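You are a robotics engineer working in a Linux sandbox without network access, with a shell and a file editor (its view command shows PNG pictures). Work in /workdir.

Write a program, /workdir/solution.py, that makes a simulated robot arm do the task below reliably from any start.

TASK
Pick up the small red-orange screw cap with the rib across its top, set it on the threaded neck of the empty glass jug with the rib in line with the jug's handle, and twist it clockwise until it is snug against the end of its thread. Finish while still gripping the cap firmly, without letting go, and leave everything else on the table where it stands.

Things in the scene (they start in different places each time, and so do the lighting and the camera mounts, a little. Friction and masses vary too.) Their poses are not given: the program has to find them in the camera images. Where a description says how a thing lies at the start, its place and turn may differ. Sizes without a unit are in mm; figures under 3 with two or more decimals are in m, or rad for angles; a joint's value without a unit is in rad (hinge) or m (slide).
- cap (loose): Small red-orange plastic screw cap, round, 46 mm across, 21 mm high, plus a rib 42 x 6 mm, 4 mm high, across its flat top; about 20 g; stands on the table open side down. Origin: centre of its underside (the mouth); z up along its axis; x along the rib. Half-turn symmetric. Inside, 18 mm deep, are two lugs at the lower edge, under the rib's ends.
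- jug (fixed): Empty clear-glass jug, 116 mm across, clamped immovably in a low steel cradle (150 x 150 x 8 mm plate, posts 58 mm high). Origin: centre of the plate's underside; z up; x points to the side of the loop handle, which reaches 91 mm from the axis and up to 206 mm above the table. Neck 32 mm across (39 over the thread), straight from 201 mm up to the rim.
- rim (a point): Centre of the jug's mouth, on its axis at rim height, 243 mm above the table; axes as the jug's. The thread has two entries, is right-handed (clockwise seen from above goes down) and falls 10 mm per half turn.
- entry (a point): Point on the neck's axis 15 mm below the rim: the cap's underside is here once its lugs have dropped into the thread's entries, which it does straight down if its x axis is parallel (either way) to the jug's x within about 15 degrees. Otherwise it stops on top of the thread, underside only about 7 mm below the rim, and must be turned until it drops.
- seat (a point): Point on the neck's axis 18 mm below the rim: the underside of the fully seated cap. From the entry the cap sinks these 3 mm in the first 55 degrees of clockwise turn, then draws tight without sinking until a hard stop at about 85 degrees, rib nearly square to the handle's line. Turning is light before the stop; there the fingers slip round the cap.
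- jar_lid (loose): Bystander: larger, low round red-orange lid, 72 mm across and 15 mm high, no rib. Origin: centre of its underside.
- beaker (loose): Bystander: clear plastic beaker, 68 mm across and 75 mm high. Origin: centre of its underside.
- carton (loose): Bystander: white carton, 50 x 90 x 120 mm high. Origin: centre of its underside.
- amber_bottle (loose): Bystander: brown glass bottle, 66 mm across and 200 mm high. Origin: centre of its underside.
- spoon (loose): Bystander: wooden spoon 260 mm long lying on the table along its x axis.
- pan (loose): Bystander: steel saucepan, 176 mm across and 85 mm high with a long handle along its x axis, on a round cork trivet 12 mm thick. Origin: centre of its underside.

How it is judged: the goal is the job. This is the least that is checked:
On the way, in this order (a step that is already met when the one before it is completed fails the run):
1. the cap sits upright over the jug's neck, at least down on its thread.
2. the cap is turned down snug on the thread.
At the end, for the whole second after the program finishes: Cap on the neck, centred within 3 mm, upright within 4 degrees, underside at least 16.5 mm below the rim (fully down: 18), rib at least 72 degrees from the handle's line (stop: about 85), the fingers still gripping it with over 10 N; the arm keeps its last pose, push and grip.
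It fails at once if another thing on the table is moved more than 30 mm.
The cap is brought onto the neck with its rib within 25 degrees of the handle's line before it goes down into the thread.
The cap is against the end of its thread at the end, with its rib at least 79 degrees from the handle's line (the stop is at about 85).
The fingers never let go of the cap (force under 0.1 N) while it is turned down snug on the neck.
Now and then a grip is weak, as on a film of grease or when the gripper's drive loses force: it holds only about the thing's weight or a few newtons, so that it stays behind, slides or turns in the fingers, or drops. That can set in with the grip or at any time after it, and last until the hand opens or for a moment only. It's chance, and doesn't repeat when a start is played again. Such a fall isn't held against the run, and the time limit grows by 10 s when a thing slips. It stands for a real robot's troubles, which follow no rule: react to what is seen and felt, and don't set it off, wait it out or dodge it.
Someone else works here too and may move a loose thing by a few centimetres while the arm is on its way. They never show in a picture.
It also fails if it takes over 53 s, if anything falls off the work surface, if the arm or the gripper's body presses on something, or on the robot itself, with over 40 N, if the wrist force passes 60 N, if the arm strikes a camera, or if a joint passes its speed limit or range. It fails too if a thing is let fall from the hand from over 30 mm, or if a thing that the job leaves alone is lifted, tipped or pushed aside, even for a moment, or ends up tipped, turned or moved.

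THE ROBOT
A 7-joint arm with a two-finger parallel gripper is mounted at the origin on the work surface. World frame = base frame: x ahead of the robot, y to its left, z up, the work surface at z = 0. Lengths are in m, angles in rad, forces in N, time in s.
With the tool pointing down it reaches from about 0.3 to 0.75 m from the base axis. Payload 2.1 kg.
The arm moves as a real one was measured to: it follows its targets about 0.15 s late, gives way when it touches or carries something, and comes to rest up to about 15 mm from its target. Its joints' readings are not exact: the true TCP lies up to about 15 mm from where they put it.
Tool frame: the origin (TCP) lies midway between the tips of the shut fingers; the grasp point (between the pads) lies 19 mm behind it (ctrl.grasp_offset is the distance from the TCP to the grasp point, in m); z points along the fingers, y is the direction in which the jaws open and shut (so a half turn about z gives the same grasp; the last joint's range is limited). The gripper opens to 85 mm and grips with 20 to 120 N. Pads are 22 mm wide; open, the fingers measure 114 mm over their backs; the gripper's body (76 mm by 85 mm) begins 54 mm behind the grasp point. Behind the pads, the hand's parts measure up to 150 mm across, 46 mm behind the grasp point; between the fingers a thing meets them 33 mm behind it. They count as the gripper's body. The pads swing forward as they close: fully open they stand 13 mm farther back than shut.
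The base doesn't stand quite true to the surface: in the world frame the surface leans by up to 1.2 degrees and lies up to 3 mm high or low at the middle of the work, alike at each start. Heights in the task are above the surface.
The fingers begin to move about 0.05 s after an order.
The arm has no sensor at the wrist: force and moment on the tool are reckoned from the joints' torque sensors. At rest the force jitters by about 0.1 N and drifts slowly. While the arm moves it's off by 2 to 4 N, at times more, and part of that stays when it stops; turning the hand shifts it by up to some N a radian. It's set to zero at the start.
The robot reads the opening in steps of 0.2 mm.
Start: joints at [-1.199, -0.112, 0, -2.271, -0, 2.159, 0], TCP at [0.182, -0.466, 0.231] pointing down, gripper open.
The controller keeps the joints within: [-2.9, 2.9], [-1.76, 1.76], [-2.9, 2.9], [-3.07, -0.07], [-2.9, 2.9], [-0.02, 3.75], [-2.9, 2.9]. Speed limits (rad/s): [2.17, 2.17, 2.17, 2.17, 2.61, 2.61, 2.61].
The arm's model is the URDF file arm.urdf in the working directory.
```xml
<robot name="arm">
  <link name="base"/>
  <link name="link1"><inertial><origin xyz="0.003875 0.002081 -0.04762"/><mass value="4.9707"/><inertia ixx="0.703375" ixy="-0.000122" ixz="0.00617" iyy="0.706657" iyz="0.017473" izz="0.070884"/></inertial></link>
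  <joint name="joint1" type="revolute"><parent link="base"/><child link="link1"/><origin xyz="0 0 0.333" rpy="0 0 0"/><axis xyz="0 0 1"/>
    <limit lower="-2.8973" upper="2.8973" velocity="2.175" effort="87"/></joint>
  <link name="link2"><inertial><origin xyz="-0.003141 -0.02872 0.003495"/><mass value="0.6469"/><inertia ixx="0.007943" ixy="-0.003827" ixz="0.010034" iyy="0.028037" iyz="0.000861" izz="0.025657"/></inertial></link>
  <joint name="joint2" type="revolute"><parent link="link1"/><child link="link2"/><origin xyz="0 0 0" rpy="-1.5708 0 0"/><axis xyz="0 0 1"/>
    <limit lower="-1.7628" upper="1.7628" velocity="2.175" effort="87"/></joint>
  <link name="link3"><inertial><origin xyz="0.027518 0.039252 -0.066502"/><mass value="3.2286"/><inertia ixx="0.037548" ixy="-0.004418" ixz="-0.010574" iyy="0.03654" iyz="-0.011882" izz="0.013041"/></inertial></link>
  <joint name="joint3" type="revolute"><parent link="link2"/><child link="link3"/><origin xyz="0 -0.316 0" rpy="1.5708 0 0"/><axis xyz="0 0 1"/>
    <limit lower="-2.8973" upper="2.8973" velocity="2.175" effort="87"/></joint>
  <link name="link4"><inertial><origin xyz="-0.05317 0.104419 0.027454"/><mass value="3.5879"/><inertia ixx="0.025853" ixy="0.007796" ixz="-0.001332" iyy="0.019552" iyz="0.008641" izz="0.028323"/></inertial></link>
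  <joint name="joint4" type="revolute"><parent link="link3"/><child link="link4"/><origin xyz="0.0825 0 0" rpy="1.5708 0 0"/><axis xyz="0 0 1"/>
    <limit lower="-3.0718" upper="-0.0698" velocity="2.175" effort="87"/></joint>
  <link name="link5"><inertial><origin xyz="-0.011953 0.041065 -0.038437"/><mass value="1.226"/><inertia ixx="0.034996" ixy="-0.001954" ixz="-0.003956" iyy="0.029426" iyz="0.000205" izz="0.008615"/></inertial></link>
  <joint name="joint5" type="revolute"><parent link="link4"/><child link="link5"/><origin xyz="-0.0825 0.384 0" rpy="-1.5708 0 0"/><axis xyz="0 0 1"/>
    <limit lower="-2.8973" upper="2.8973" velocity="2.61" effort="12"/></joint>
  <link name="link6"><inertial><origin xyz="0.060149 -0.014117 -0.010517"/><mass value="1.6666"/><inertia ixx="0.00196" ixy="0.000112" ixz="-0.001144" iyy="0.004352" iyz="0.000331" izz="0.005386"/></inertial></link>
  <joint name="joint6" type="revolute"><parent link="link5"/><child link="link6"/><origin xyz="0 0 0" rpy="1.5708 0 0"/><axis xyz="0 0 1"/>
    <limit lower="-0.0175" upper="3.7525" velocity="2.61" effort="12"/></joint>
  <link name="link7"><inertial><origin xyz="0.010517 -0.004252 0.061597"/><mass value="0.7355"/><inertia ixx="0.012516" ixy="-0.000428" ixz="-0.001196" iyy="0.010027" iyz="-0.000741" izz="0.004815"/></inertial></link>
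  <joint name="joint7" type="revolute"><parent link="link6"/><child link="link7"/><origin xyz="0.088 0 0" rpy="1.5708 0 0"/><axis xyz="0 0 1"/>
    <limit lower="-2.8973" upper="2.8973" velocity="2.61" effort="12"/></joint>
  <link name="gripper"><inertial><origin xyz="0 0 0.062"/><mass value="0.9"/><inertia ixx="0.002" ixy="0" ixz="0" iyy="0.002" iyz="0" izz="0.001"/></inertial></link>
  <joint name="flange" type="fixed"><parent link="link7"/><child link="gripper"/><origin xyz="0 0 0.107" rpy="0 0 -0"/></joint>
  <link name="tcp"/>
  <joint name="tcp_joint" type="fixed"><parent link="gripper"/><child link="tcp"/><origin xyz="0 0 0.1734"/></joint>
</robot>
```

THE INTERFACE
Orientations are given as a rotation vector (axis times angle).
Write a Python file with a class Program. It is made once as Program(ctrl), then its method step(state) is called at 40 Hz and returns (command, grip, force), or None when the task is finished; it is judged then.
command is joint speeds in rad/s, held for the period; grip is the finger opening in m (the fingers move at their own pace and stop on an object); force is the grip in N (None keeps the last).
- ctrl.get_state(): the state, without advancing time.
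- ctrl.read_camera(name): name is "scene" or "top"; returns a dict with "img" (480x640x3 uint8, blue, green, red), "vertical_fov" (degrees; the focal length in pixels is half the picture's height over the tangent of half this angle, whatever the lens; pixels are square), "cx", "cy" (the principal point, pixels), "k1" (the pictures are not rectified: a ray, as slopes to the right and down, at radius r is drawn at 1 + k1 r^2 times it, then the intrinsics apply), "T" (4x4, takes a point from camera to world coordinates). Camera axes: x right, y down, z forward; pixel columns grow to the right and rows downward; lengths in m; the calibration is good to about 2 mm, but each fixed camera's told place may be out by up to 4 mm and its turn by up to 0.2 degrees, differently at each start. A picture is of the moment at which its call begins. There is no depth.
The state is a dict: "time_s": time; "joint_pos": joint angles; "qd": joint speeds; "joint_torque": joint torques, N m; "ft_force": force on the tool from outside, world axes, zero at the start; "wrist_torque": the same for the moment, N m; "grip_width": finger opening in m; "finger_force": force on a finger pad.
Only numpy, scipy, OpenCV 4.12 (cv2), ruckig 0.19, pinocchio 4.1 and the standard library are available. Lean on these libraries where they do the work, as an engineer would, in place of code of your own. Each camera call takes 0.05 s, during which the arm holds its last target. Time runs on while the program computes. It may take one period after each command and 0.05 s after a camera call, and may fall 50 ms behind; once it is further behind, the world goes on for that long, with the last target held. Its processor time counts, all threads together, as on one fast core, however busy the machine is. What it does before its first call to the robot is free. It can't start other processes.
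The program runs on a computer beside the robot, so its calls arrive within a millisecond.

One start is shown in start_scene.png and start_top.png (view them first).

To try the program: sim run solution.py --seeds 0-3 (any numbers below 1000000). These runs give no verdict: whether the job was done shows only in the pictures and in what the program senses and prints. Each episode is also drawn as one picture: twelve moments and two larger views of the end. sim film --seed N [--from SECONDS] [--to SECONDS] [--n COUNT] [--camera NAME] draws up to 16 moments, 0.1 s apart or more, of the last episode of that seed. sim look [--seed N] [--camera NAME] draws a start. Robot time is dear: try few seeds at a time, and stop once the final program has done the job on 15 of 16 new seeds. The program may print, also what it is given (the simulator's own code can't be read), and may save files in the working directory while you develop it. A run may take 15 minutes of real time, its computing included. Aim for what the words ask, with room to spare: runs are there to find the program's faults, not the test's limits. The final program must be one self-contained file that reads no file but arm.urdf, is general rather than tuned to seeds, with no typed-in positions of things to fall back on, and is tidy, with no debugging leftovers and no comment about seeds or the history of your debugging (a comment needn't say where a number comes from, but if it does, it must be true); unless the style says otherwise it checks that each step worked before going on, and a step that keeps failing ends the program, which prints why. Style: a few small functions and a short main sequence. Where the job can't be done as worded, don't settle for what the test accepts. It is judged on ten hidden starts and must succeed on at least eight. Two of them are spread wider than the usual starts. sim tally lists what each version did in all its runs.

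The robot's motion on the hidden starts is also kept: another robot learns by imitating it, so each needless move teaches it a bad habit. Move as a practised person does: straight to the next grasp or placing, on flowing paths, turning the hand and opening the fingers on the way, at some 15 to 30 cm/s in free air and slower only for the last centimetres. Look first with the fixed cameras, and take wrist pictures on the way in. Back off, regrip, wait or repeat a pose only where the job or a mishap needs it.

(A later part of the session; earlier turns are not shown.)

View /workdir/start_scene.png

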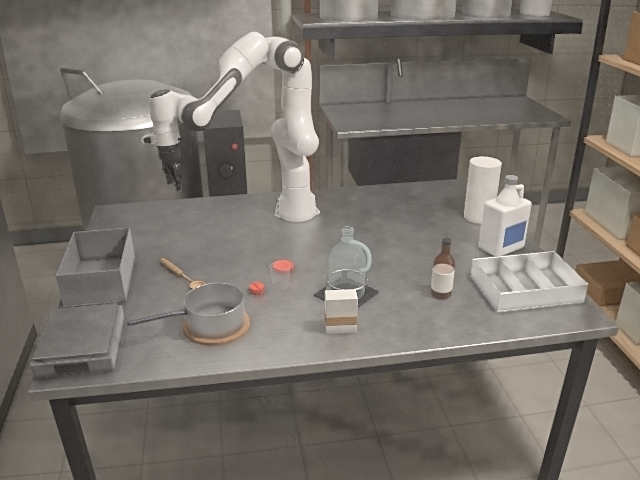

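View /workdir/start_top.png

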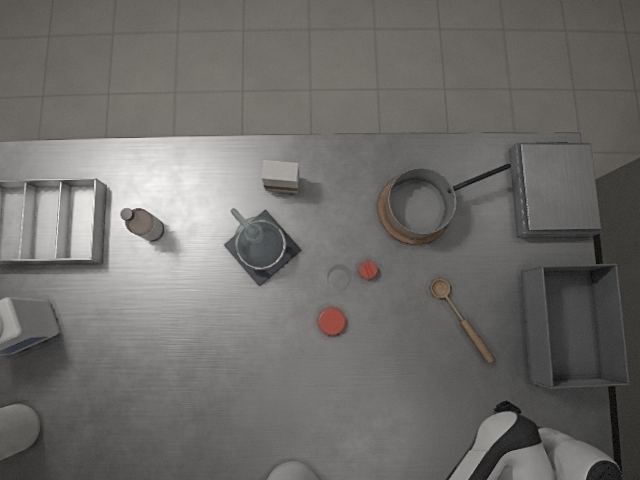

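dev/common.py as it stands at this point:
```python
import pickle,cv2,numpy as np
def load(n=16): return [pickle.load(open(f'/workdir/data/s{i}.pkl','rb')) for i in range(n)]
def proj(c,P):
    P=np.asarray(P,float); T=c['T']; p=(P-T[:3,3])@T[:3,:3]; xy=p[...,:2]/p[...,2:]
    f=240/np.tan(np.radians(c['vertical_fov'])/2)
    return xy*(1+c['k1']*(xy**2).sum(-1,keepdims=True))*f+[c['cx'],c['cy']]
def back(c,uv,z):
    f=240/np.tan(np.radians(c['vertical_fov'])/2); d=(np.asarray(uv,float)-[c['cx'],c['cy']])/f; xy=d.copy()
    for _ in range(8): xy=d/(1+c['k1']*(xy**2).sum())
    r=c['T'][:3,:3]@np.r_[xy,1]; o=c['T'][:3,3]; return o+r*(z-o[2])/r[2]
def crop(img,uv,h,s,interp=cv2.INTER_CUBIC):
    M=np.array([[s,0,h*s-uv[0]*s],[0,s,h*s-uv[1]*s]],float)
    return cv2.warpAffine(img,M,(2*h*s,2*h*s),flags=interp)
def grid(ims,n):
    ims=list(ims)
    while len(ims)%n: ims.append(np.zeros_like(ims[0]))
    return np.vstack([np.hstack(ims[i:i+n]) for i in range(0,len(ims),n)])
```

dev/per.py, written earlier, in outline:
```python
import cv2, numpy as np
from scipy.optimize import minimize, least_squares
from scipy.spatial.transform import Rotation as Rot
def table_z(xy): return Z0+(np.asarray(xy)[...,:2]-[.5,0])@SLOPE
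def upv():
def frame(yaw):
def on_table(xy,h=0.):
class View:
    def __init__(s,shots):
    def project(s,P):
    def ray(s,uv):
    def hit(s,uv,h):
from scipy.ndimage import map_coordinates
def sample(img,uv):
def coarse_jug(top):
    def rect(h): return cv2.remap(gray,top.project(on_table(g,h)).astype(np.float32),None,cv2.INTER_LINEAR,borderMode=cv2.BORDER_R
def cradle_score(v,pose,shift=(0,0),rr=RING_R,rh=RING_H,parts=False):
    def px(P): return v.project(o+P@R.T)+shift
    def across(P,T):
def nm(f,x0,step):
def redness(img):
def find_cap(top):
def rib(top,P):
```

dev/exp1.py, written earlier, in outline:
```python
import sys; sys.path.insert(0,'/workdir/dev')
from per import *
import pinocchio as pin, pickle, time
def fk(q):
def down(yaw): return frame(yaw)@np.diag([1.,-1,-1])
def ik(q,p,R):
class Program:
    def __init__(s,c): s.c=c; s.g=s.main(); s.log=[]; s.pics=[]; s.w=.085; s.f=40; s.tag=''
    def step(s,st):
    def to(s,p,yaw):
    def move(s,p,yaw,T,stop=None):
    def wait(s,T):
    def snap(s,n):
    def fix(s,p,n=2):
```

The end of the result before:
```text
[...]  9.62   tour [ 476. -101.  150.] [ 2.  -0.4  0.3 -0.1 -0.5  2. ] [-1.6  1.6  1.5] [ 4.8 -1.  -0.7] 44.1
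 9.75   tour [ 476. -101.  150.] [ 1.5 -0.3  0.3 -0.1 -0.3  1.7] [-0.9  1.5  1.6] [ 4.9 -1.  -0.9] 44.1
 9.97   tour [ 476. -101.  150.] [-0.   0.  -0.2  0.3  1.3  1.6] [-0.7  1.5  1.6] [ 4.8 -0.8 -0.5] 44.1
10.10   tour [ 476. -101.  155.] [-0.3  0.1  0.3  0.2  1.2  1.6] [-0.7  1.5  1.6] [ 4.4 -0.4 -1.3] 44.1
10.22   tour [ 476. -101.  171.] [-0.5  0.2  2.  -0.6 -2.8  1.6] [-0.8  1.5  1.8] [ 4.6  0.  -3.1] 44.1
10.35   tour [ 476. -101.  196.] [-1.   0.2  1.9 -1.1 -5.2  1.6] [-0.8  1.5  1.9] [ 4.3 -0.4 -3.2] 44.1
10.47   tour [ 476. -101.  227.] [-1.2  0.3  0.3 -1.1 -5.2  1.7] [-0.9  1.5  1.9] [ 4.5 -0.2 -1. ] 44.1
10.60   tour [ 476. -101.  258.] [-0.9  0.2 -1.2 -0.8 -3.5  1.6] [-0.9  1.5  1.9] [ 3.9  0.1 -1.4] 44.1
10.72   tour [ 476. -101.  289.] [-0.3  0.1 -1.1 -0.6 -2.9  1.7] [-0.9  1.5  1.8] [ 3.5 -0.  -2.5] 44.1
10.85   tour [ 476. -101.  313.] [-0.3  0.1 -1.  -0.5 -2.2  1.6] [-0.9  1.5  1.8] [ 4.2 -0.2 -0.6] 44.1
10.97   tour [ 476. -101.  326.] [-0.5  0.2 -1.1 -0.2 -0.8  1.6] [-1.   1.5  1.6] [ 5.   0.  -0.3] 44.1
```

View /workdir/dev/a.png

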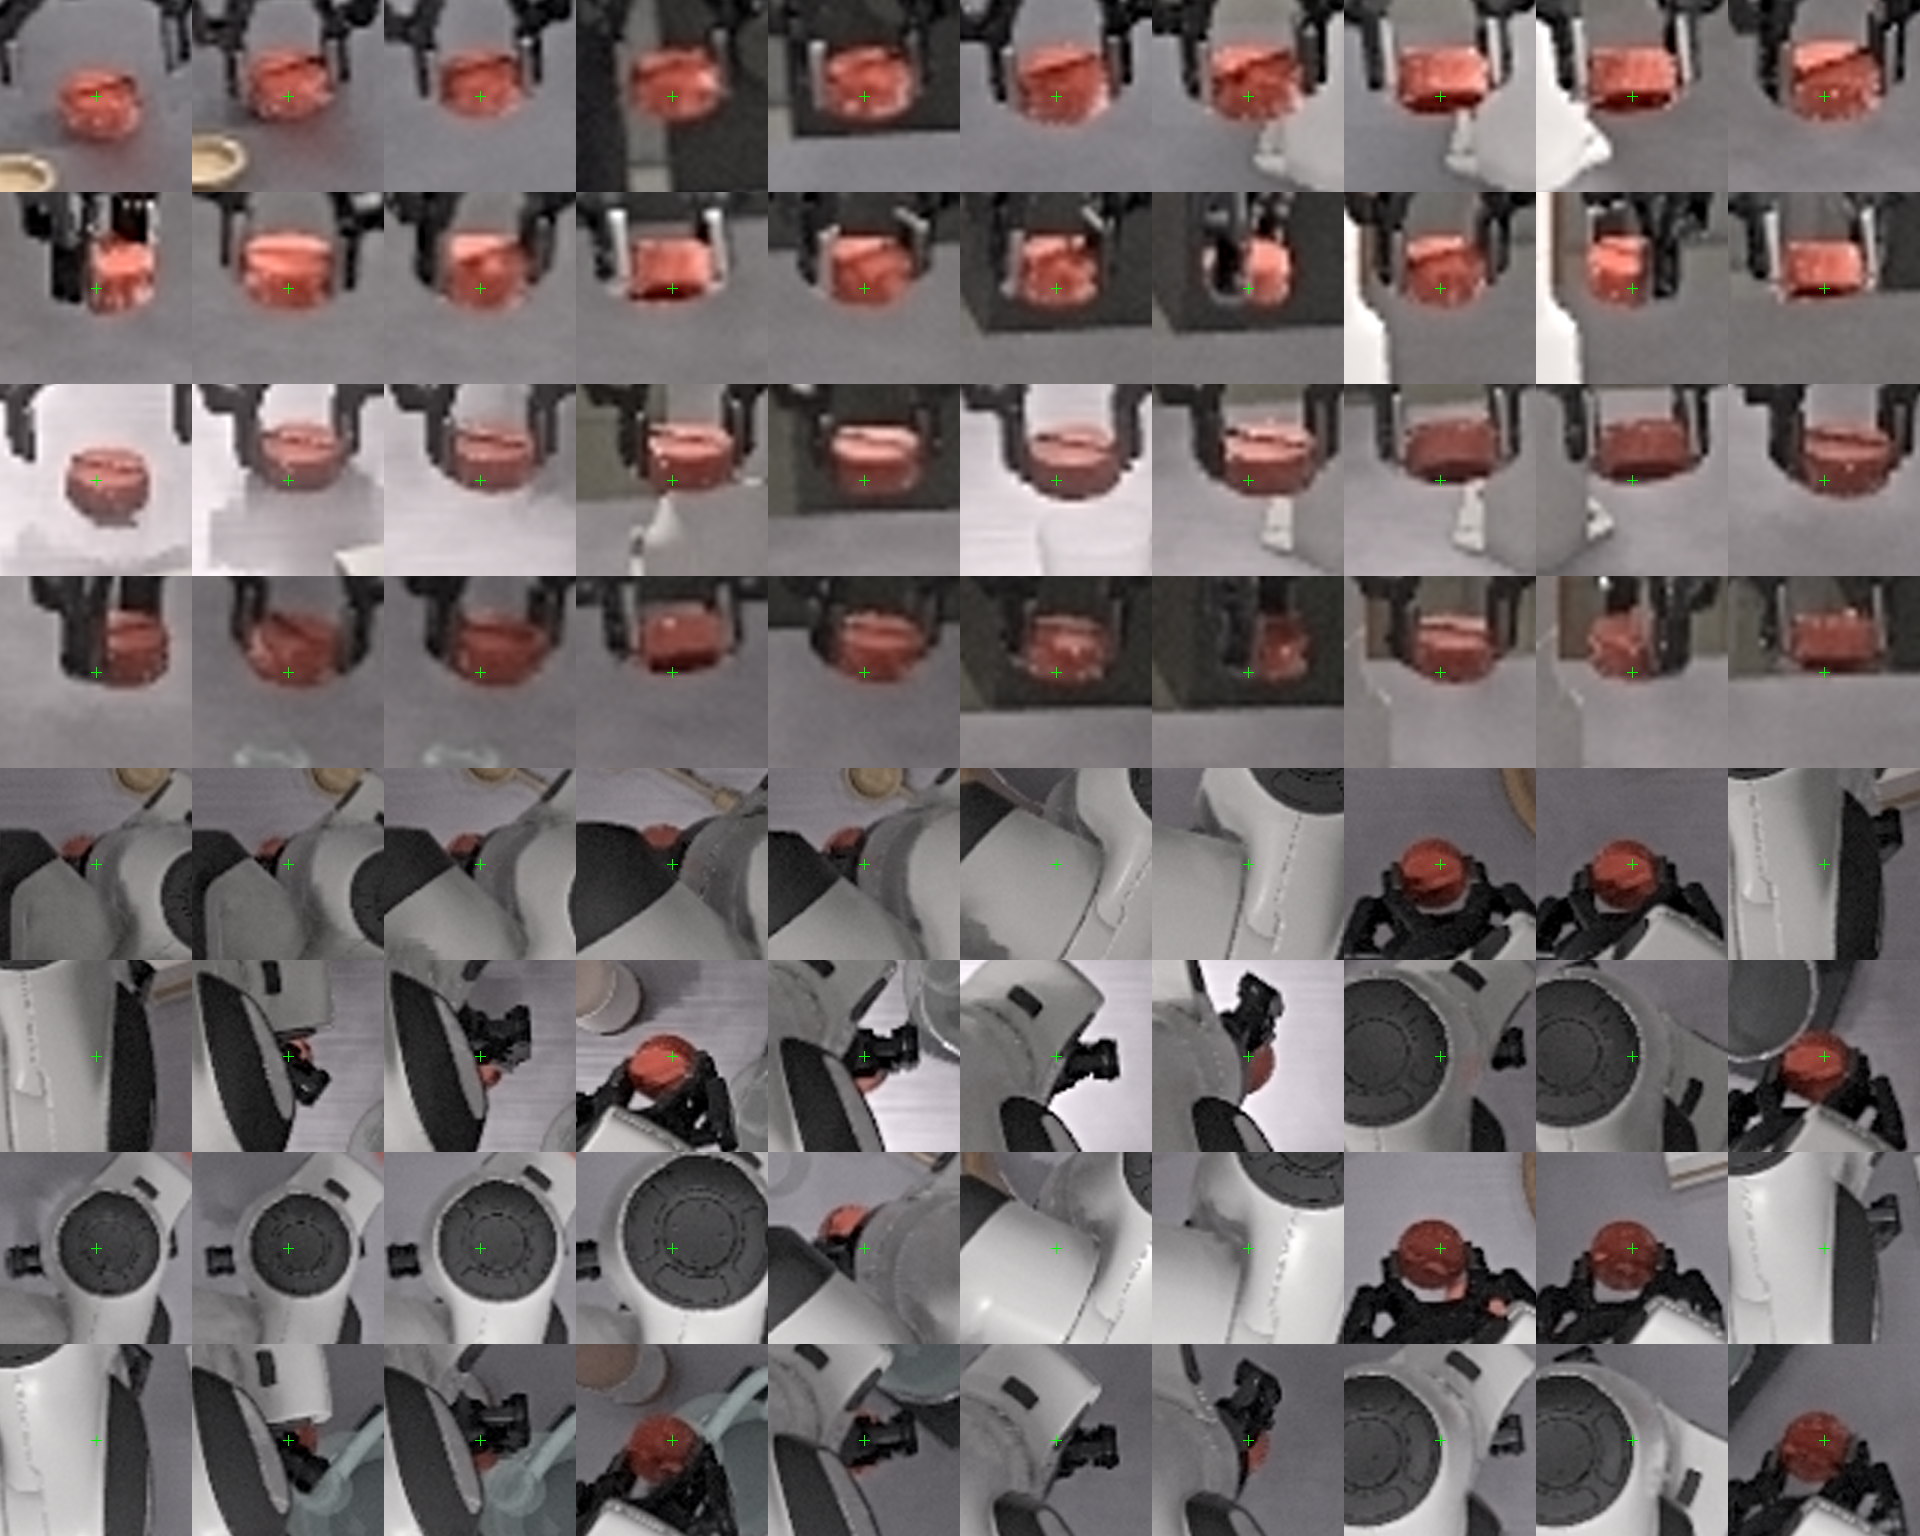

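```bash
cd /workdir; cat >> dev/per.py <<'E'
def rays(v,uv):
    d=(uv-v.c)/v.f; xy=d
    for _ in range(5): xy=d/(1+v.k*(xy**2).sum(-1,keepdims=True))
    return np.concatenate([xy,np.ones_like(xy[...,:1])],-1)@v.R.T
def slab(o,d,lo,hi):
    a,b=(lo-o)/d,(hi-o)/d; return np.minimum(a,b),np.maximum(a,b)
def silhouette(v,uv,C,Rc,hand=None):
    r=rays(v,uv); o,d=(v.o-C)@Rc,r@Rc
    a=(d[...,:2]**2).sum(-1); m=-(d[...,:2]@o[:2])/a; h2=m*m-(o[:2]@o[:2]-.023**2)/a; h=np.sqrt(np.maximum(h2,0))
    z0,z1=slab(o[2],d[...,2],0,.0215); t=np.maximum(m-h,z0); seen=(h2>0)&(t<np.minimum(m+h,z1))
    if hand:
        p,R=hand; o,d=(v.o-p)@R,r@R
        for s in (1,-1):
            t0,t1=slab(o,d,np.array([-.011,s*.0225,-.07]),np.array([.011,s*.036,-.003])); t0=t0.max(-1); seen&=~((t0<t1.min(-1))&(t0<t))
    return seen.astype(np.float32)
def match_cap(v,C,Rc,hand=None,reach=6,half=14,dbg=None):
    c=v.project(C+.01*Rc[:,2]); g=lambda n:c+np.stack(np.meshgrid(*[np.arange(-n*3,n*3+1)/3]*2),-1)
    t=cv2.GaussianBlur(silhouette(v,g(half),C,Rc,hand),(0,0),2.5)
    im=cv2.remap(v.img,g(half+reach).astype(np.float32),None,cv2.INTER_LINEAR); red=redness(im)/(im[...,2]+40)
    lv=np.percentile(red,97); red=np.clip(red,.1*lv,.8*lv)
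    S=cv2.matchTemplate(red,t,cv2.TM_CCOEFF_NORMED); i,j=np.unravel_index(S[1:-1,1:-1].argmax(),(len(S)-2,)*2); i+=1;j+=1
    pk=lambda a,b,c:.5*(a-c)/(a-2*b+c)
    if dbg is not None: dbg.append(np.hstack([red[i:i+len(t),j:j+len(t)]/.8/lv,t]))
    return np.array([j+pk(*S[i,j-1:j+2]),i+pk(*S[i-1:i+2,j])])/3-reach,S[i,j]
E
cat > dev/obs.py <<'E'
from common import *
from per import *
from exp1 import fk,M,Dt
import glob,pinocchio as pin
np.seterr(all='ignore'); np.set_printoptions(suppress=True,linewidth=200,precision=2)
def wrist(q):
    q=q.copy(); q[6]=0; return fk(q)
TH=np.linspace(0,2*np.pi,36,endpoint=False)
def disc_pts(v,q):
    p,R=wrist(q); C=p-.353*R[:,2]; d=np.outer(np.cos(TH),R[:,0])+np.outer(np.sin(TH),R[:,1]); a=v.project(C+.035*d); n=v.project(C+.036*d)-a; n/=np.linalg.norm(n,axis=1,keepdims=True)
    if not((a>15).all() and (a<[625,465]).all()): return None
    g=np.stack(np.meshgrid(np.arange(-12,13),np.arange(-12,13)),-1).reshape(-1,1,2)
    S=np.tanh((sample(v.gray,a+g+1.5*n)-sample(v.gray,a+g-1.5*n))/.6).mean(-1); a=a+g[S.argmax()]
    s=np.arange(-4,4.01,.1); I=sample(np.exp(v.gray),a[:,None]+s[None,:,None]*n[:,None]); dg=cv2.GaussianBlur(I[:,10:]-I[:,:-10],(9,1),2); i=dg.argmax(1)
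    return a+s[i+5][:,None]*n,n,dg.max(1)/I[:,:10].mean(1)
if __name__=='__main__':
  O=[];dbg=[]
  for k,f in enumerate(sorted(glob.glob('data/e[12]/e_*.pkl'))):
    log,pics,info=pickle.load(open(f,'rb')); o=dict(cap=[],disc=[],touch=info.get('touch'),cams=[View([pics[0][i]]) for i in(2,3)],table=[])
    for n,st,s,t in pics:
        q=st['joint_pos']; p,R=fk(q); V=[View([s]),View([t])]
        if n=='touch': o['touch']=q
        if n=='grip': o['grip']=q
        if n!='start':
            e=disc_pts(V[1],q)
            if e: o['disc'].append((q,*e))
        if n=='near':
            P=on_table(find_cap(V[1])[0][1])
            for c in (0,1): sh,sc=match_cap(V[c],P,np.eye(3)); o['table'].append((c,V[c].project(P+[0,0,.01])+sh,sc))
        if n=='hold':
            for c in (0,1):
                if c==1 and R[2,2]<-.95: continue
                C=p+.001*R[:,2]; Rc=R@np.diag([1.,-1,-1]); sh,sc=match_cap(V[c],C,Rc,(p,R),reach=9,half=14+4*c,dbg=dbg if c==0 else None); o['cap'].append((c,q,V[c].project(C+.01*Rc[:,2])+sh,sc))
    print(k,[round(float(x[3]),2) for x in o['cap']],o['table']); 
    for v in o['cams']: v.img=v.gray=None
    O.append(o)
  pickle.dump(O,open('data/obs.pkl','wb')); cv2.imwrite('dev/a.png',grid(dbg,9)*255)
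E
python3 dev/obs.py
cat > dev/ba.py <<'E'
from obs import *
import copy
O=pickle.load(open('data/obs.pkl','rb')); N=len(O)
def cam(v,x):
    v=copy.copy(v); v.o=v.o+x[:3]*1e-3; v.R=pin.exp3(x[3:]*1e-3)@v.R; return v
for o in O: o['g']={}
def grav(q): return pin.computeGeneralizedGravity(M,Dt,q).copy()
def res(x,sig,rep=False):
    b=x[:7]*1e-3; flex=np.array([0,x[7],0,x[8],0,0,0])*1e-4; tb=x[9:12]*1e-3; dp=x[12:23]*1e-3; out=[x[:7]/15,x[7:9]/2,x[12:23]/20]; st={'cap':[],'disc':[],'touch':[],'table':[]}
    r=.035+dp[3]*np.cos(2*TH)+dp[4]+dp[9]*np.cos(3*TH); D=np.c_[dp[0]+r*np.cos(TH),dp[1]+r*np.sin(TH),-.353+dp[2]+dp[5]*np.cos(TH)+dp[6]*np.cos(2*TH)+dp[7]*np.cos(3*TH)+dp[8]*np.cos(4*TH)+dp[10]*np.sin(TH)]
    for k,o in enumerate(O):
        y=x[23+22*k:45+22*k]; V=[cam(o['cams'][c],y[6*c:6*c+6]) for c in(0,1)]; out+=[y[:12]/np.tile([2.3]*3+[1.8]*3,2),y[12:15]/[8,1,8],y[15:22]/sig]
        tq=lambda q:q+b+y[15:22]*1e-3-flex*grav(q); tz=lambda p:tb[2]+tb[:2]@(p[:2]-[.5,0])
        for c,q,uv,sc in o['cap']:
            if sc<.9: continue
            p,R=fk(tq(q)); e=V[c].project(p+R@(y[12:15]*1e-3+[0,0,-.009]))-uv; out.append(e/(.25+.35*c)); st['cap'].append(e)
        for q,uv,n,w in o['disc']:
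            p,R=wrist(tq(q)); e=((V[1].project(p+D@R.T)-uv)*n).sum(1)*(w>.25); out.append(np.tanh(e)/.8); st['disc']+=list(e[abs(e)<1.5])
        p,R=fk(tq(o['touch'])); e=min((lambda P:P[2]-tz(P))(p+R@[a,s*.05,-.013]) for s in(1,-1) for a in(-.01,.01)); out.append([e/.0006]); st['touch'].append(e*1e3)
        if o['table']:
            p,R=fk(tq(o['grip'])); C=p+R@(y[12:15]*1e-3+[0,0,-.009]); out.append([(C[2]-.01-tz(C))/.0015])
            P=V[1].ray(o['table'][1][1]); P=V[1].o+P*(tz(C)+.01-V[1].o[2])/P[2]; e=(P-C)@R[:,0]; out.append([e/.001]); e2=V[0].project(P)-o['table'][0][1]
            if o['table'][0][2]>.95: out.append(e2/.3)
            st['table'].append(np.r_[e*1e3,e2,1e3*(C[2]-.01-tz(C))])
    if rep: print({k:np.std(st[k]).round(2) for k in('cap','disc')},np.array(st['touch']),np.array(st['table']))
    return np.concatenate(out)
from scipy.sparse import lil_matrix
x=np.zeros(23+22*N)
for sig in (.05,1,3):
    r=least_squares(res,x,args=(sig,),max_nfev=12,diff_step=None); x=r.x; print('sig',sig,'cost',r.cost); res(x,sig,True); C=np.sqrt(np.diag(np.linalg.inv(r.jac.T@r.jac)))
    print(x[:23],'\n',C[:23],'\n',x[23:].reshape(N,22)); np.save(f'data/ba_{sig}.npy',x)
E
time python3 dev/ba.py
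```

View /workdir/dev/a.png

```text
0 [] []
1 [] []
2 [] []
3 [] []
4 [0.95, 0.91, 0.88, 0.94, 0.96, 0.96, 0.98, 0.94, 0.97, 0.94, 0.85, 0.91, 0.92, 0.95, 0.92, 0.91, 0.86, 0.67, 0.94, 0.82, 0.94, 0.96] [(0, array([225.83, 256.63]), np.float32(0.84436107)), (1, array([410.21, 334.86]), np.float32(0.96292555))]
5 [0.93, 0.93, 0.87, 0.93, 0.93, 0.97, 0.91, 0.96, 0.96, 0.92, 0.87, 0.93, 0.93, 0.95, 0.92, 0.91, 0.9, 0.75, 0.93, 0.84, 0.95, 0.97] [(0, array([295.78, 274.05]), np.float32(0.9884342)), (1, array([324.31, 300.46]), np.float32(0.957021))]
6 [0.96, 0.97, 0.88, 0.96, 0.96, 0.98, 0.99, 0.96, 0.98, 0.93, 0.86, 0.95, 0.94, 0.96, 0.95, 0.92, 0.89, 0.75, 0.94, 0.88, 0.94, 0.95] [(0, array([290.45, 284.46]), np.float32(0.9541962)), (1, array([347.75, 252.03]), np.float32(0.9804666))]
7 [0.94, 0.93, 0.85, 0.93, 0.95, 0.98, 0.96, 0.97, 0.98, 0.94, 0.91, 0.96, 0.94, 0.97, 0.95, 0.92, 0.86, 0.64, 0.94, 0.82, 0.96, 0.94] [(0, array([220.64, 268.34]), np.float32(0.9513011)), (1, array([415.74, 303.7 ]), np.float32(0.9778995))]
sig 0.05 cost 308.0100304645564
{'cap': np.float64(0.21), 'disc': np.float64(0.29)} [-0.13 -0.12 -0.01 -0.09 -0.1  -0.02  0.12 -0.  ] [[-0.57  0.15 -0.72  0.23]
 [ 0.13  0.07  0.04  0.89]
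 [-0.66 -0.14 -0.31  1.64]
 [ 0.55 -0.26  0.24 -0.4 ]]
[ 0.03  2.45  9.04 -3.85 10.62 -1.19  0.56  0.55  0.05 -4.81 -7.    0.22 -0.34  0.82 -0.02  0.26 -1.09  7.38  0.12  0.2   0.07  0.34  0.01] 
 [ 0.67  0.72  0.61  2.03  1.06  1.05 14.92  0.14  0.9   3.4   2.14  0.6   0.23  0.28  0.24  0.04  0.03  0.16  0.17  0.13  0.12  0.03  0.11] 
 [[ 0.    0.   -0.    0.   -0.    0.   -1.83 -0.48 -1.52 -0.21 -0.35  1.03  0.    0.    0.   -0.    0.   -0.    0.   -0.   -0.   -0.  ]
 [-0.   -0.    0.    0.    0.   -0.   -1.62 -1.06 -1.69  0.53 -1.5   1.5  -0.   -0.    0.   -0.    0.   -0.   -0.   -0.    0.   -0.  ]
 [-0.   -0.   -0.    0.    0.   -0.   -1.33 -0.81 -2.24  2.47 -1.32 -0.31 -0.    0.   -0.    0.    0.    0.   -0.    0.   -0.    0.  ]
 [ 0.   -0.    0.    0.   -0.    0.    1.27 -1.18  3.46 -2.22 -0.44 -0.44  0.    0.    0.    0.    0.    0.   -0.   -0.    0.   -0.  ]
 [ 0.69  2.16 -0.79  0.25 -1.   -1.02 -0.59 -1.1   2.41  0.79 -0.36  2.47  0.68  0.16  0.12 -0.    0.   -0.    0.   -0.    0.   -0.  ]
 [ 5.18 -1.69 -1.51  0.92 -2.15  0.04  0.43 -0.27  4.09 -0.48 -0.83  1.79  5.06  0.43 -0.64 -0.    0.    0.   -0.    0.   -0.    0.  ]
 [ 1.14 -1.25 -1.04 -0.6  -1.37  0.91  1.87  0.55  1.17  1.09  0.09 -2.28  3.85  0.31 -1.31  0.   -0.   -0.   -0.    0.   -0.    0.  ]
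 [-0.2   1.92 -1.02 -1.42 -1.17 -2.82  1.47 -1.77  0.56  2.28  1.02 -1.89 -0.94  0.03  0.56  0.   -0.    0.    0.   -0.    0.    0.  ]]
sig 1 cost 305.62708251091385
{'cap': np.float64(0.21), 'disc': np.float64(0.29)} [-0.24 -0.14 -0.12 -0.01 -0.07 -0.12  0.22  0.08] [[-0.56  0.19 -0.71  0.25]
 [ 0.12  0.07  0.02  0.96]
 [-0.62 -0.14 -0.29  1.68]
 [ 0.55 -0.27  0.25 -0.4 ]]
[-0.01  2.5   9.09 -3.69 10.61 -1.17  0.61  0.55  0.11 -4.18 -7.99 -0.01 -0.34  0.82 -0.02  0.26 -1.09  7.39  0.12  0.2   0.07  0.34  0.01] 
 [ 0.79  0.83  0.77  2.12  1.17  1.16 14.92  0.14  0.92  4.36  2.8   0.73  0.23  0.28  0.24  0.04  0.03  0.16  0.17  0.13  0.12  0.03  0.11] 
 [[-0.   -0.   -0.   -0.    0.    0.   -1.81 -0.53 -1.44 -0.26 -0.36  0.82  0.   -0.    0.   -0.18  0.08 -0.04  0.21 -0.03 -0.09 -0.  ]
 [-0.    0.    0.   -0.   -0.    0.   -1.57 -1.19 -1.75  0.56 -1.41  1.25 -0.   -0.   -0.   -0.27 -0.   -0.   -0.16 -0.03  0.18 -0.  ]
 [ 0.    0.   -0.    0.    0.    0.   -1.22 -0.66 -2.25  2.48 -1.24 -0.1  -0.   -0.    0.    0.1   0.23  0.27  0.05  0.02 -0.01  0.  ]
 [ 0.    0.   -0.   -0.    0.   -0.    1.37 -1.05  3.35 -2.23 -0.34 -0.26  0.    0.    0.    0.16  0.11  0.1  -0.11 -0.04  0.03 -0.  ]
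 [ 0.89  1.74 -0.68 -0.05 -0.94 -1.11 -0.64 -1.39  2.57  0.66 -0.43  1.66  0.6   0.16  0.17 -0.84  0.07 -0.04  0.37 -0.07 -0.   -0.  ]
 [ 4.72 -1.57 -1.83  0.89 -2.16  0.08  0.67 -0.32  3.83 -0.43 -0.48  1.72  5.22  0.43 -0.76 -0.11 -0.08  0.08 -0.64  0.07 -0.21  0.  ]
 [ 1.   -1.09 -1.07 -0.49 -1.41  0.94  1.74  0.64  1.17  1.13 -0.06 -1.94  3.9   0.3  -1.21  0.64 -0.29 -0.37 -0.1   0.09 -0.2   0.  ]
 [ 0.28  2.04 -0.72 -1.24 -1.19 -2.78  1.32 -1.47  0.75  2.2   0.81 -1.36 -1.1   0.06  0.67  0.5  -0.1   0.04  0.36  0.03  0.31  0.  ]]
sig 3 cost 301.9405305241452
{'cap': np.float64(0.21), 'disc': np.float64(0.29)} [-0.26 -0.12 -0.2   0.01 -0.06 -0.16  0.28  0.08] [[-0.59  0.24 -0.71  0.26]
 [ 0.1   0.07  0.02  1.03]
 [-0.56 -0.14 -0.26  1.71]
 [ 0.58 -0.27  0.25 -0.43]]
[-0.26  2.69  9.38 -3.29 10.39 -0.9   0.72  0.55  0.18 -3.88 -8.72 -0.17 -0.34  0.82 -0.01  0.25 -1.09  7.39  0.13  0.19  0.07  0.34  0.  ] 
 [ 1.38  1.38  1.4   2.48  1.79  1.73 14.93  0.14  0.94  5.16  3.41  0.86  0.23  0.28  0.24  0.04  0.03  0.16  0.17  0.13  0.12  0.03  0.11] 
 [[ 0.   -0.   -0.    0.   -0.    0.   -1.69 -0.45 -0.95 -0.49 -0.5   0.45  0.    0.   -0.   -0.71  0.54  0.15  1.23 -0.35 -0.53 -0.01]
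 [-0.   -0.    0.   -0.   -0.   -0.   -1.45 -1.29 -2.04  0.59 -1.18  0.79  0.   -0.   -0.   -1.1  -0.1   0.53 -0.71 -0.33  1.3  -0.  ]
 [-0.    0.    0.   -0.   -0.    0.   -1.1  -0.36 -1.91  2.39 -1.29  0.22  0.   -0.   -0.   -0.19  0.87  1.21  0.89  0.3   0.13  0.01]
 [ 0.    0.   -0.   -0.    0.   -0.    1.52 -0.79  3.15 -2.23 -0.14 -0.02 -0.   -0.    0.    0.57  0.16  0.11 -0.54 -0.21  0.26  0.  ]
 [ 1.01  1.22 -0.6  -0.41 -0.86 -1.22 -0.71 -1.78  2.73  0.52 -0.5   0.59  0.53  0.16  0.21 -1.99 -0.05 -0.03  0.52  0.11 -0.35 -0.  ]
 [ 4.23 -1.51 -2.07  0.83 -2.18  0.11  0.73 -0.44  3.62 -0.41 -0.28  1.45  5.37  0.44 -0.82 -0.28 -0.51  0.   -1.5   0.42 -0.76  0.02]
 [ 0.79 -0.76 -1.15 -0.25 -1.47  0.99  1.7   0.9   1.13  1.2  -0.16 -1.14  3.96  0.29 -1.15  2.09 -0.63 -1.18 -0.42  0.23 -0.73  0.  ]
 [ 0.86  2.16 -0.45 -1.03 -1.19 -2.75  1.27 -1.16  0.84  2.17  0.7  -0.67 -1.29  0.08  0.72  1.59 -0.18 -0.42  0.4   0.25  0.64  0.01]]
[ WARN:0@3.179] global loadsave.cpp:1063 imwrite_ Unsupported depth image for selected encoder is fallbacked to CV_8U.

real	0m50.337s
user	1m6.824s
sys	0m0.246s
```

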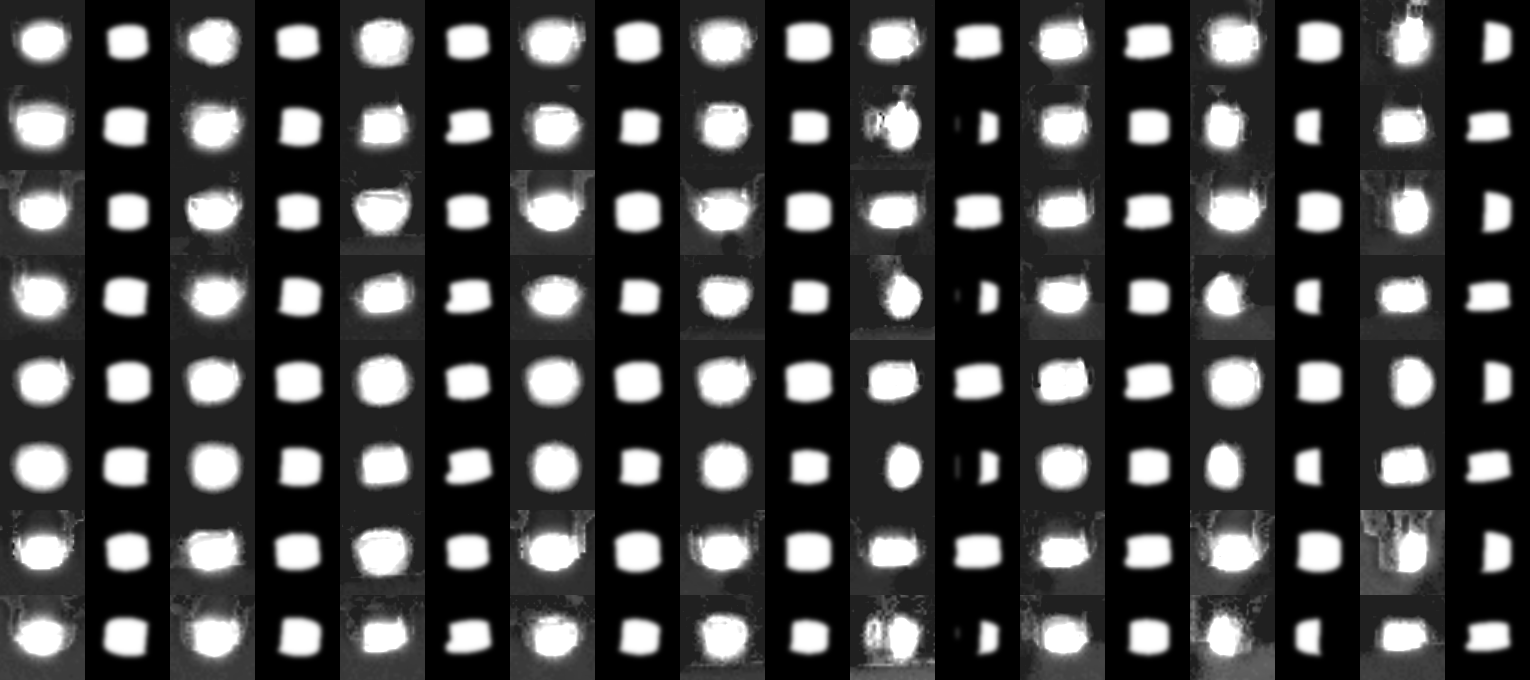

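```bash
cd /workdir; cat > dev/t4.py <<'E'
from common import *
from per import *
import per
per.SLOPE[:]=[-.005,-.007]
np.set_printoptions(suppress=True,linewidth=200,precision=2)
D=load(); res=pickle.load(open('data/jug.pkl','rb')); truth=[3,0,3,0,3,3,0,3,0,3,3,3,3,3,3,0]
S=[];acc=0
r,z=np.meshgrid(np.arange(0,.11,.0005),np.arange(.25,.05,-.0005))
for d,(p,q),k in zip(D,res,truth):
    top,sc=View(d['top']),View(d['scene']); p,s=nm(lambda p:cradle_score(top,p),p[:3],[.002,.002,.03]); q,_=nm(lambda q:cradle_score(sc,p,q),q[:2],[.5,.5]); sc.c=sc.c+q; S.append((top,sc,p,k))
    R=frame(p[2]+k*np.pi/2)
    if abs(R[:,0]@sc.R[:,0])>.5: a=sample(sc.gray,sc.project(on_table(p)+r[...,None]*R[:,0]+z[...,None]*R[:,2])); a=a-cv2.GaussianBlur(a,(0,0),25); acc=acc+a*np.sign(a[200:240,160:176].mean())
im=cv2.cvtColor(np.clip(128+acc*90,0,255).astype(np.uint8),8)
HR=np.array([.030,.045,.060,.073,.081,.084,.082,.074]); HZ=np.array([.199,.196,.186,.171,.153,.133,.114,.098])
for a,b in zip(HR,HZ): cv2.circle(im,(int(a/.0005),int((.25-b)/.0005)),2,(0,0,255),-1)
def hs(v,p,k):
    R=frame(p[2]+k*np.pi/2); t=np.linspace(0,7,36); P=on_table(p)+np.interp(t,range(8),HR)[:,None]*R[:,0]+np.interp(t,range(8),HZ)[:,None]*R[:,2]
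    a=v.project(P); T=np.gradient(a,axis=0); L=np.linalg.norm(T,axis=1,keepdims=True); n=T[:,::-1]*[1,-1]/L; w=.007*v.f/np.linalg.norm(P[18]-v.o)
    f=lambda s:sample(v.gray,a+s*n)
    e1=np.tanh((f(w-1)-f(w+1))/.08); e2=np.tanh((f(1-w)-f(-w-1))/.08); L=L[:,0]/L.sum()
    return abs(((e1+e2)*L).sum())/2
for top,sc,p,k in S:
    h=np.array([[hs(v,p,(k+i)%4) for i in range(4)] for v in (top,sc)]); print(h[0],h[1],h.sum(0))
# beaker
def rings(top,centre,rad,h,half=.35):
    st=.0015; g=centre+np.stack(np.meshgrid(*[np.arange(-half,half,st)]*2,indexing='ij'),-1); uv=top.project(on_table(g,h)).astype(np.float32)
    im=cv2.remap(top.gray,uv,None,cv2.INTER_LINEAR); im=cv2.GaussianBlur(im,(0,0),.8)
    gx,gy=np.gradient(im); m=np.hypot(gx,gy); c=(gx+1j*gy)**2/(m**2+.006**2)
    red=cv2.dilate((cv2.remap(redness(top.img),uv,None,cv2.INTER_LINEAR)>15).astype(np.uint8),np.ones((9,9))); c[red>0]=0
    n=int(rad/st)+5; X,Y=np.meshgrid(*[np.arange(-n,n+1)*st]*2,indexing='ij'); k=np.exp(-((np.hypot(X,Y)-rad)/.003)**2); k=k/k.sum()*np.exp(2j*np.arctan2(Y,X))
    s=cv2.filter2D(c.real,-1,k.real)+cv2.filter2D(c.imag,-1,k.imag); i=np.unravel_index(s.argmax(),s.shape); b=s[i]; s[np.linalg.norm(g-g[i],axis=-1)<.04]=0; j=np.unravel_index(s.argmax(),s.shape)
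    return g[i],b,s.max(),g[j]
A=[]
for (top,sc,p,k),d in zip(S,D):
    P=find_cap(top)[0][1]; b,s1,s2,b2=rings(top,np.array([.5,-.15]),.0335,.075); print(b,round(s1,2),round(s2,2),b2,'cap-beaker',np.linalg.norm(b-P[:2]).round(3),'jug-cap',(p[:2]-P[:2]))
    a=crop(top.img,top.project(on_table(b,.075)),25,4); A.append(np.clip((a-np.median(a))*4+128,0,255).astype(np.uint8))
G=grid(A,8); cv2.imwrite('dev/a.png',np.hstack([G,im]))
E
python3 dev/t4.py
```

View /workdir/dev/a.png

```text
[0.4  0.01 0.04 0.12] [0.08 0.08 0.01 0.01] [0.48 0.09 0.05 0.14]
[0.51 0.03 0.01 0.05] [0.18 0.04 0.05 0.15] [0.69 0.07 0.06 0.2 ]
[0.58 0.08 0.   0.04] [0.32 0.11 0.01 0.13] [0.9  0.19 0.02 0.17]
[0.13 0.1  0.21 0.07] [0.59 0.02 0.15 0.09] [0.72 0.12 0.36 0.15]
[0.28 0.22 0.3  0.12] [0.82 0.05 0.06 0.02] [1.1  0.28 0.37 0.14]
[0.32 0.03 0.03 0.  ] [0.11 0.01 0.13 0.12] [0.43 0.04 0.16 0.12]
[0.03 0.07 0.12 0.04] [0.18 0.12 0.06 0.13] [0.21 0.19 0.18 0.17]
[0.22 0.02 0.23 0.09] [0.8  0.03 0.07 0.02] [1.03 0.05 0.29 0.11]
[0.39 0.09 0.06 0.15] [0.31 0.03 0.01 0.3 ] [0.7  0.11 0.08 0.45]
[0.4  0.06 0.   0.01] [0.84 0.03 0.28 0.04] [1.24 0.09 0.29 0.04]
[0.4  0.01 0.04 0.06] [0.44 0.01 0.05 0.05] [0.84 0.03 0.09 0.1 ]
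[0.15 0.04 0.   0.05] [0.76 0.03 0.45 0.11] [0.91 0.07 0.46 0.16]
[0.78 0.12 0.02 0.02] [0.18 0.1  0.06 0.07] [0.96 0.21 0.08 0.09]
[0.31 0.17 0.07 0.1 ] [0.59 0.04 0.03 0.  ] [0.9  0.21 0.1  0.1 ]
[0.39 0.01 0.03 0.03] [0.37 0.11 0.15 0.04] [0.76 0.12 0.18 0.07]
[0.49 0.06 0.03 0.09] [0.38 0.17 0.07 0.23] [0.87 0.23 0.09 0.33]
[ 0.79 -0.31] 0.47 0.43 [ 0.61 -0.16] cap-beaker 0.383 jug-cap [0.24 0.27]
[ 0.48 -0.29] 0.53 0.48 [ 0.45 -0.38] cap-beaker 0.242 jug-cap [0.14 0.32]
[ 0.41 -0.11] 0.54 0.5 [0.44 0.06] cap-beaker 0.239 jug-cap [-0.03  0.38]
[ 0.42 -0.08] 0.75 0.44 [ 0.71 -0.33] cap-beaker 0.204 jug-cap [-0.06  0.32]
[ 0.77 -0.35] 0.48 0.42 [ 0.53 -0.14] cap-beaker 0.408 jug-cap [0.21 0.54]
[ 0.44 -0.28] 0.52 0.44 [ 0.77 -0.08] cap-beaker 0.187 jug-cap [0.13 0.36]
[ 0.48 -0.35] 0.5 0.47 [ 0.78 -0.33] cap-beaker 0.359 jug-cap [0.01 0.19]
[ 0.41 -0.05] 0.69 0.48 [ 0.47 -0.41] cap-beaker 0.206 jug-cap [-0.04  0.35]
[ 0.45 -0.09] 0.61 0.45 [ 0.41 -0.34] cap-beaker 0.213 jug-cap [0.01 0.47]
[ 0.49 -0.05] 0.64 0.46 [0.49 0.14] cap-beaker 0.297 jug-cap [-0.01  0.5 ]
[ 0.45 -0.1 ] 0.68 0.44 [ 0.72 -0.38] cap-beaker 0.222 jug-cap [0.25 0.39]
[ 0.6  -0.17] 0.61 0.51 [ 0.48 -0.06] cap-beaker 0.163 jug-cap [0.04 0.29]
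[ 0.42 -0.32] 0.69 0.48 [ 0.45 -0.4 ] cap-beaker 0.245 jug-cap [-0.17  0.31]
[ 0.45 -0.26] 0.77 0.45 [ 0.51 -0.35] cap-beaker 0.273 jug-cap [0.04 0.28]
[ 0.57 -0.19] 0.71 0.43 [0.74 0.1 ] cap-beaker 0.22 jug-cap [0.2  0.58]
[ 0.4  -0.09] 0.6 0.43 [0.49 0.06] cap-beaker 0.136 jug-cap [0.12 0.27]
```

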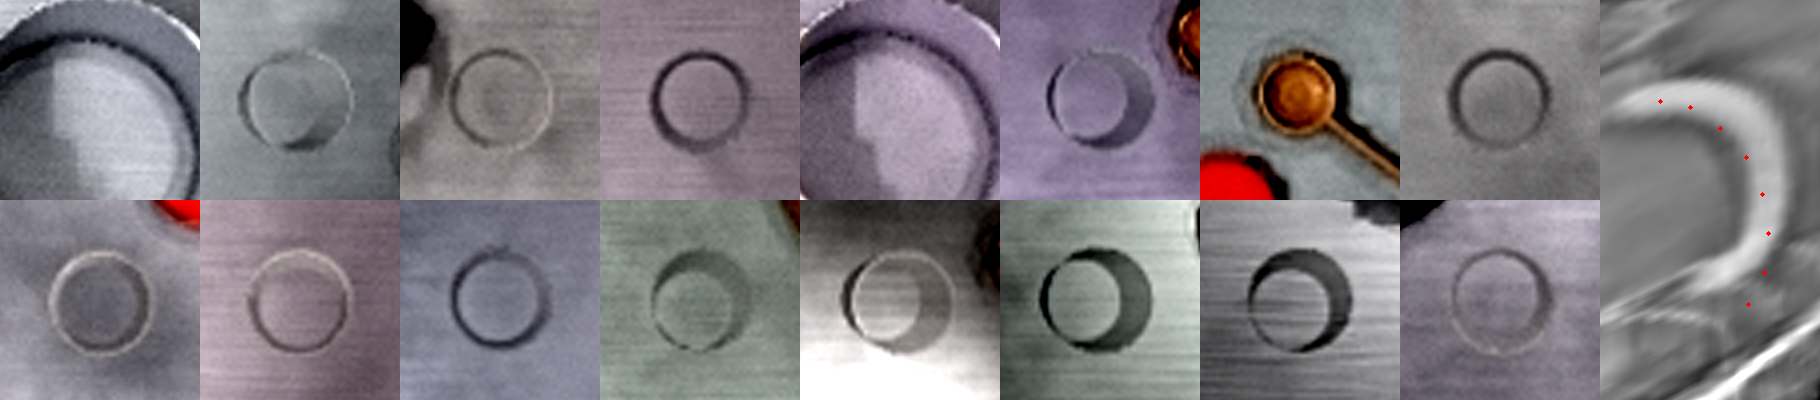

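```bash
cd /workdir; sed -i 's/^HR=.*/HR=np.array([.028,.043,.060,.075,.0825,.0835,.080,.068]); HZ=np.array([.200,.201,.198,.186,.167,.147,.130,.116])/; s/c=(gx+1j\*gy)\*\*2\/(m\*\*2+.006\*\*2)/c=(gx+1j*gy)**2\/(m**2+.004**2)*(cv2.dilate(m,np.ones((5,5)))<.07)/; s/\/.003)\*\*2); k=k/\/.002)**2); k=k/' dev/t4.py; python3 dev/t4.py; sed 's/w=.007/w=.008/' dev/t4.py > dev/t5.py; python3 dev/t5.py | head -16
```

```text
[0.55 0.02 0.14 0.07] [0.63 0.05 0.07 0.08] [1.18 0.07 0.21 0.15]
[0.66 0.05 0.05 0.08] [0.95 0.02 0.   0.07] [1.62 0.07 0.06 0.15]
[0.72 0.07 0.01 0.07] [0.89 0.05 0.09 0.01] [1.6  0.13 0.11 0.08]
[0.4  0.03 0.18 0.03] [0.95 0.03 0.03 0.13] [1.35 0.06 0.21 0.16]
[0.62 0.18 0.18 0.13] [0.95 0.07 0.02 0.01] [1.57 0.25 0.2  0.13]
[0.96 0.02 0.09 0.02] [0.5  0.03 0.08 0.05] [1.46 0.05 0.17 0.07]
[0.12 0.04 0.08 0.06] [0.06 0.12 0.03 0.09] [0.18 0.16 0.11 0.14]
[0.16 0.01 0.02 0.04] [0.93 0.04 0.03 0.01] [1.09 0.04 0.05 0.05]
[0.41 0.06 0.06 0.1 ] [0.98 0.05 0.13 0.41] [1.39 0.11 0.19 0.5 ]
[0.58 0.07 0.03 0.  ] [0.94 0.02 0.31 0.04] [1.51 0.1  0.34 0.04]
[0.56 0.01 0.09 0.06] [0.54 0.01 0.04 0.06] [1.1  0.02 0.14 0.12]
[0.23 0.01 0.03 0.09] [0.92 0.06 0.27 0.03] [1.15 0.06 0.3  0.12]
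[0.77 0.03 0.   0.04] [0.82 0.06 0.07 0.17] [1.59 0.09 0.07 0.21]
[0.74 0.17 0.07 0.05] [0.73 0.01 0.15 0.04] [1.47 0.18 0.22 0.09]
[0.28 0.01 0.08 0.01] [0.89 0.   0.01 0.07] [1.17 0.01 0.09 0.08]
[0.43 0.07 0.04 0.05] [1.   0.08 0.13 0.4 ] [1.43 0.15 0.17 0.45]
[ 0.61 -0.16] 0.53 0.48 [ 0.79 -0.31] cap-beaker 0.207 jug-cap [0.24 0.27]
[ 0.48 -0.29] 0.64 0.52 [ 0.44 -0.39] cap-beaker 0.242 jug-cap [0.14 0.32]
[ 0.41 -0.11] 0.65 0.51 [ 0.5  -0.41] cap-beaker 0.239 jug-cap [-0.03  0.38]
[ 0.42 -0.08] 0.86 0.5 [ 0.45 -0.41] cap-beaker 0.204 jug-cap [-0.06  0.32]
[ 0.77 -0.35] 0.52 0.51 [ 0.53 -0.14] cap-beaker 0.408 jug-cap [0.21 0.54]
[ 0.44 -0.28] 0.6 0.45 [ 0.72 -0.37] cap-beaker 0.187 jug-cap [0.13 0.36]
[ 0.52 -0.19] 0.55 0.51 [ 0.77 -0.33] cap-beaker 0.205 jug-cap [0.01 0.19]
[ 0.41 -0.05] 0.8 0.48 [ 0.47 -0.41] cap-beaker 0.205 jug-cap [-0.04  0.35]
[ 0.45 -0.09] 0.69 0.41 [ 0.79 -0.32] cap-beaker 0.215 jug-cap [0.01 0.47]
[ 0.49 -0.05] 0.75 0.48 [ 0.49 -0.42] cap-beaker 0.297 jug-cap [-0.01  0.5 ]
[ 0.45 -0.1 ] 0.81 0.47 [ 0.74 -0.38] cap-beaker 0.222 jug-cap [0.25 0.39]
[ 0.6  -0.17] 0.73 0.47 [ 0.46 -0.4 ] cap-beaker 0.162 jug-cap [0.04 0.29]
[ 0.42 -0.32] 0.6 0.51 [ 0.45 -0.4 ] cap-beaker 0.245 jug-cap [-0.17  0.31]
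[ 0.45 -0.26] 0.65 0.44 [ 0.5 -0. ] cap-beaker 0.273 jug-cap [0.04 0.28]
[ 0.57 -0.19] 0.63 0.34 [0.67 0.18] cap-beaker 0.222 jug-cap [0.2  0.58]
[ 0.4  -0.09] 0.69 0.42 [0.7  0.03] cap-beaker 0.136 jug-cap [0.12 0.27]
[0.29 0.02 0.1  0.1 ] [0.52 0.05 0.07 0.07] [0.81 0.07 0.17 0.17]
[0.64 0.03 0.03 0.13] [0.92 0.02 0.01 0.05] [1.57 0.06 0.04 0.18]
[0.69 0.04 0.   0.11] [0.82 0.05 0.08 0.04] [1.51 0.09 0.09 0.15]
[0.47 0.06 0.16 0.02] [0.91 0.04 0.   0.15] [1.37 0.1  0.16 0.18]
[0.47 0.2  0.15 0.09] [0.94 0.06 0.06 0.01] [1.41 0.25 0.21 0.11]
[0.91 0.03 0.09 0.01] [0.42 0.03 0.1  0.06] [1.33 0.06 0.19 0.06]
[0.37 0.   0.09 0.04] [0.03 0.12 0.01 0.09] [0.4  0.12 0.09 0.14]
[0.11 0.01 0.07 0.04] [0.88 0.03 0.   0.01] [0.99 0.04 0.07 0.05]
[0.31 0.04 0.08 0.13] [0.95 0.04 0.13 0.39] [1.26 0.08 0.21 0.52]
[0.35 0.04 0.05 0.04] [0.94 0.03 0.3  0.04] [1.29 0.07 0.35 0.08]
[0.29 0.02 0.13 0.06] [0.59 0.01 0.06 0.07] [0.88 0.03 0.19 0.13]
[0.17 0.01 0.02 0.1 ] [0.9  0.05 0.21 0.02] [1.07 0.06 0.23 0.12]
[0.78 0.01 0.   0.05] [0.77 0.07 0.07 0.18] [1.55 0.08 0.07 0.23]
[0.62 0.17 0.07 0.05] [0.59 0.01 0.13 0.05] [1.2  0.17 0.2  0.1 ]
[0.2  0.02 0.1  0.01] [0.73 0.01 0.01 0.09] [0.93 0.03 0.11 0.1 ]
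[0.25 0.04 0.07 0.08] [0.99 0.08 0.12 0.32] [1.24 0.12 0.19 0.4 ]
```

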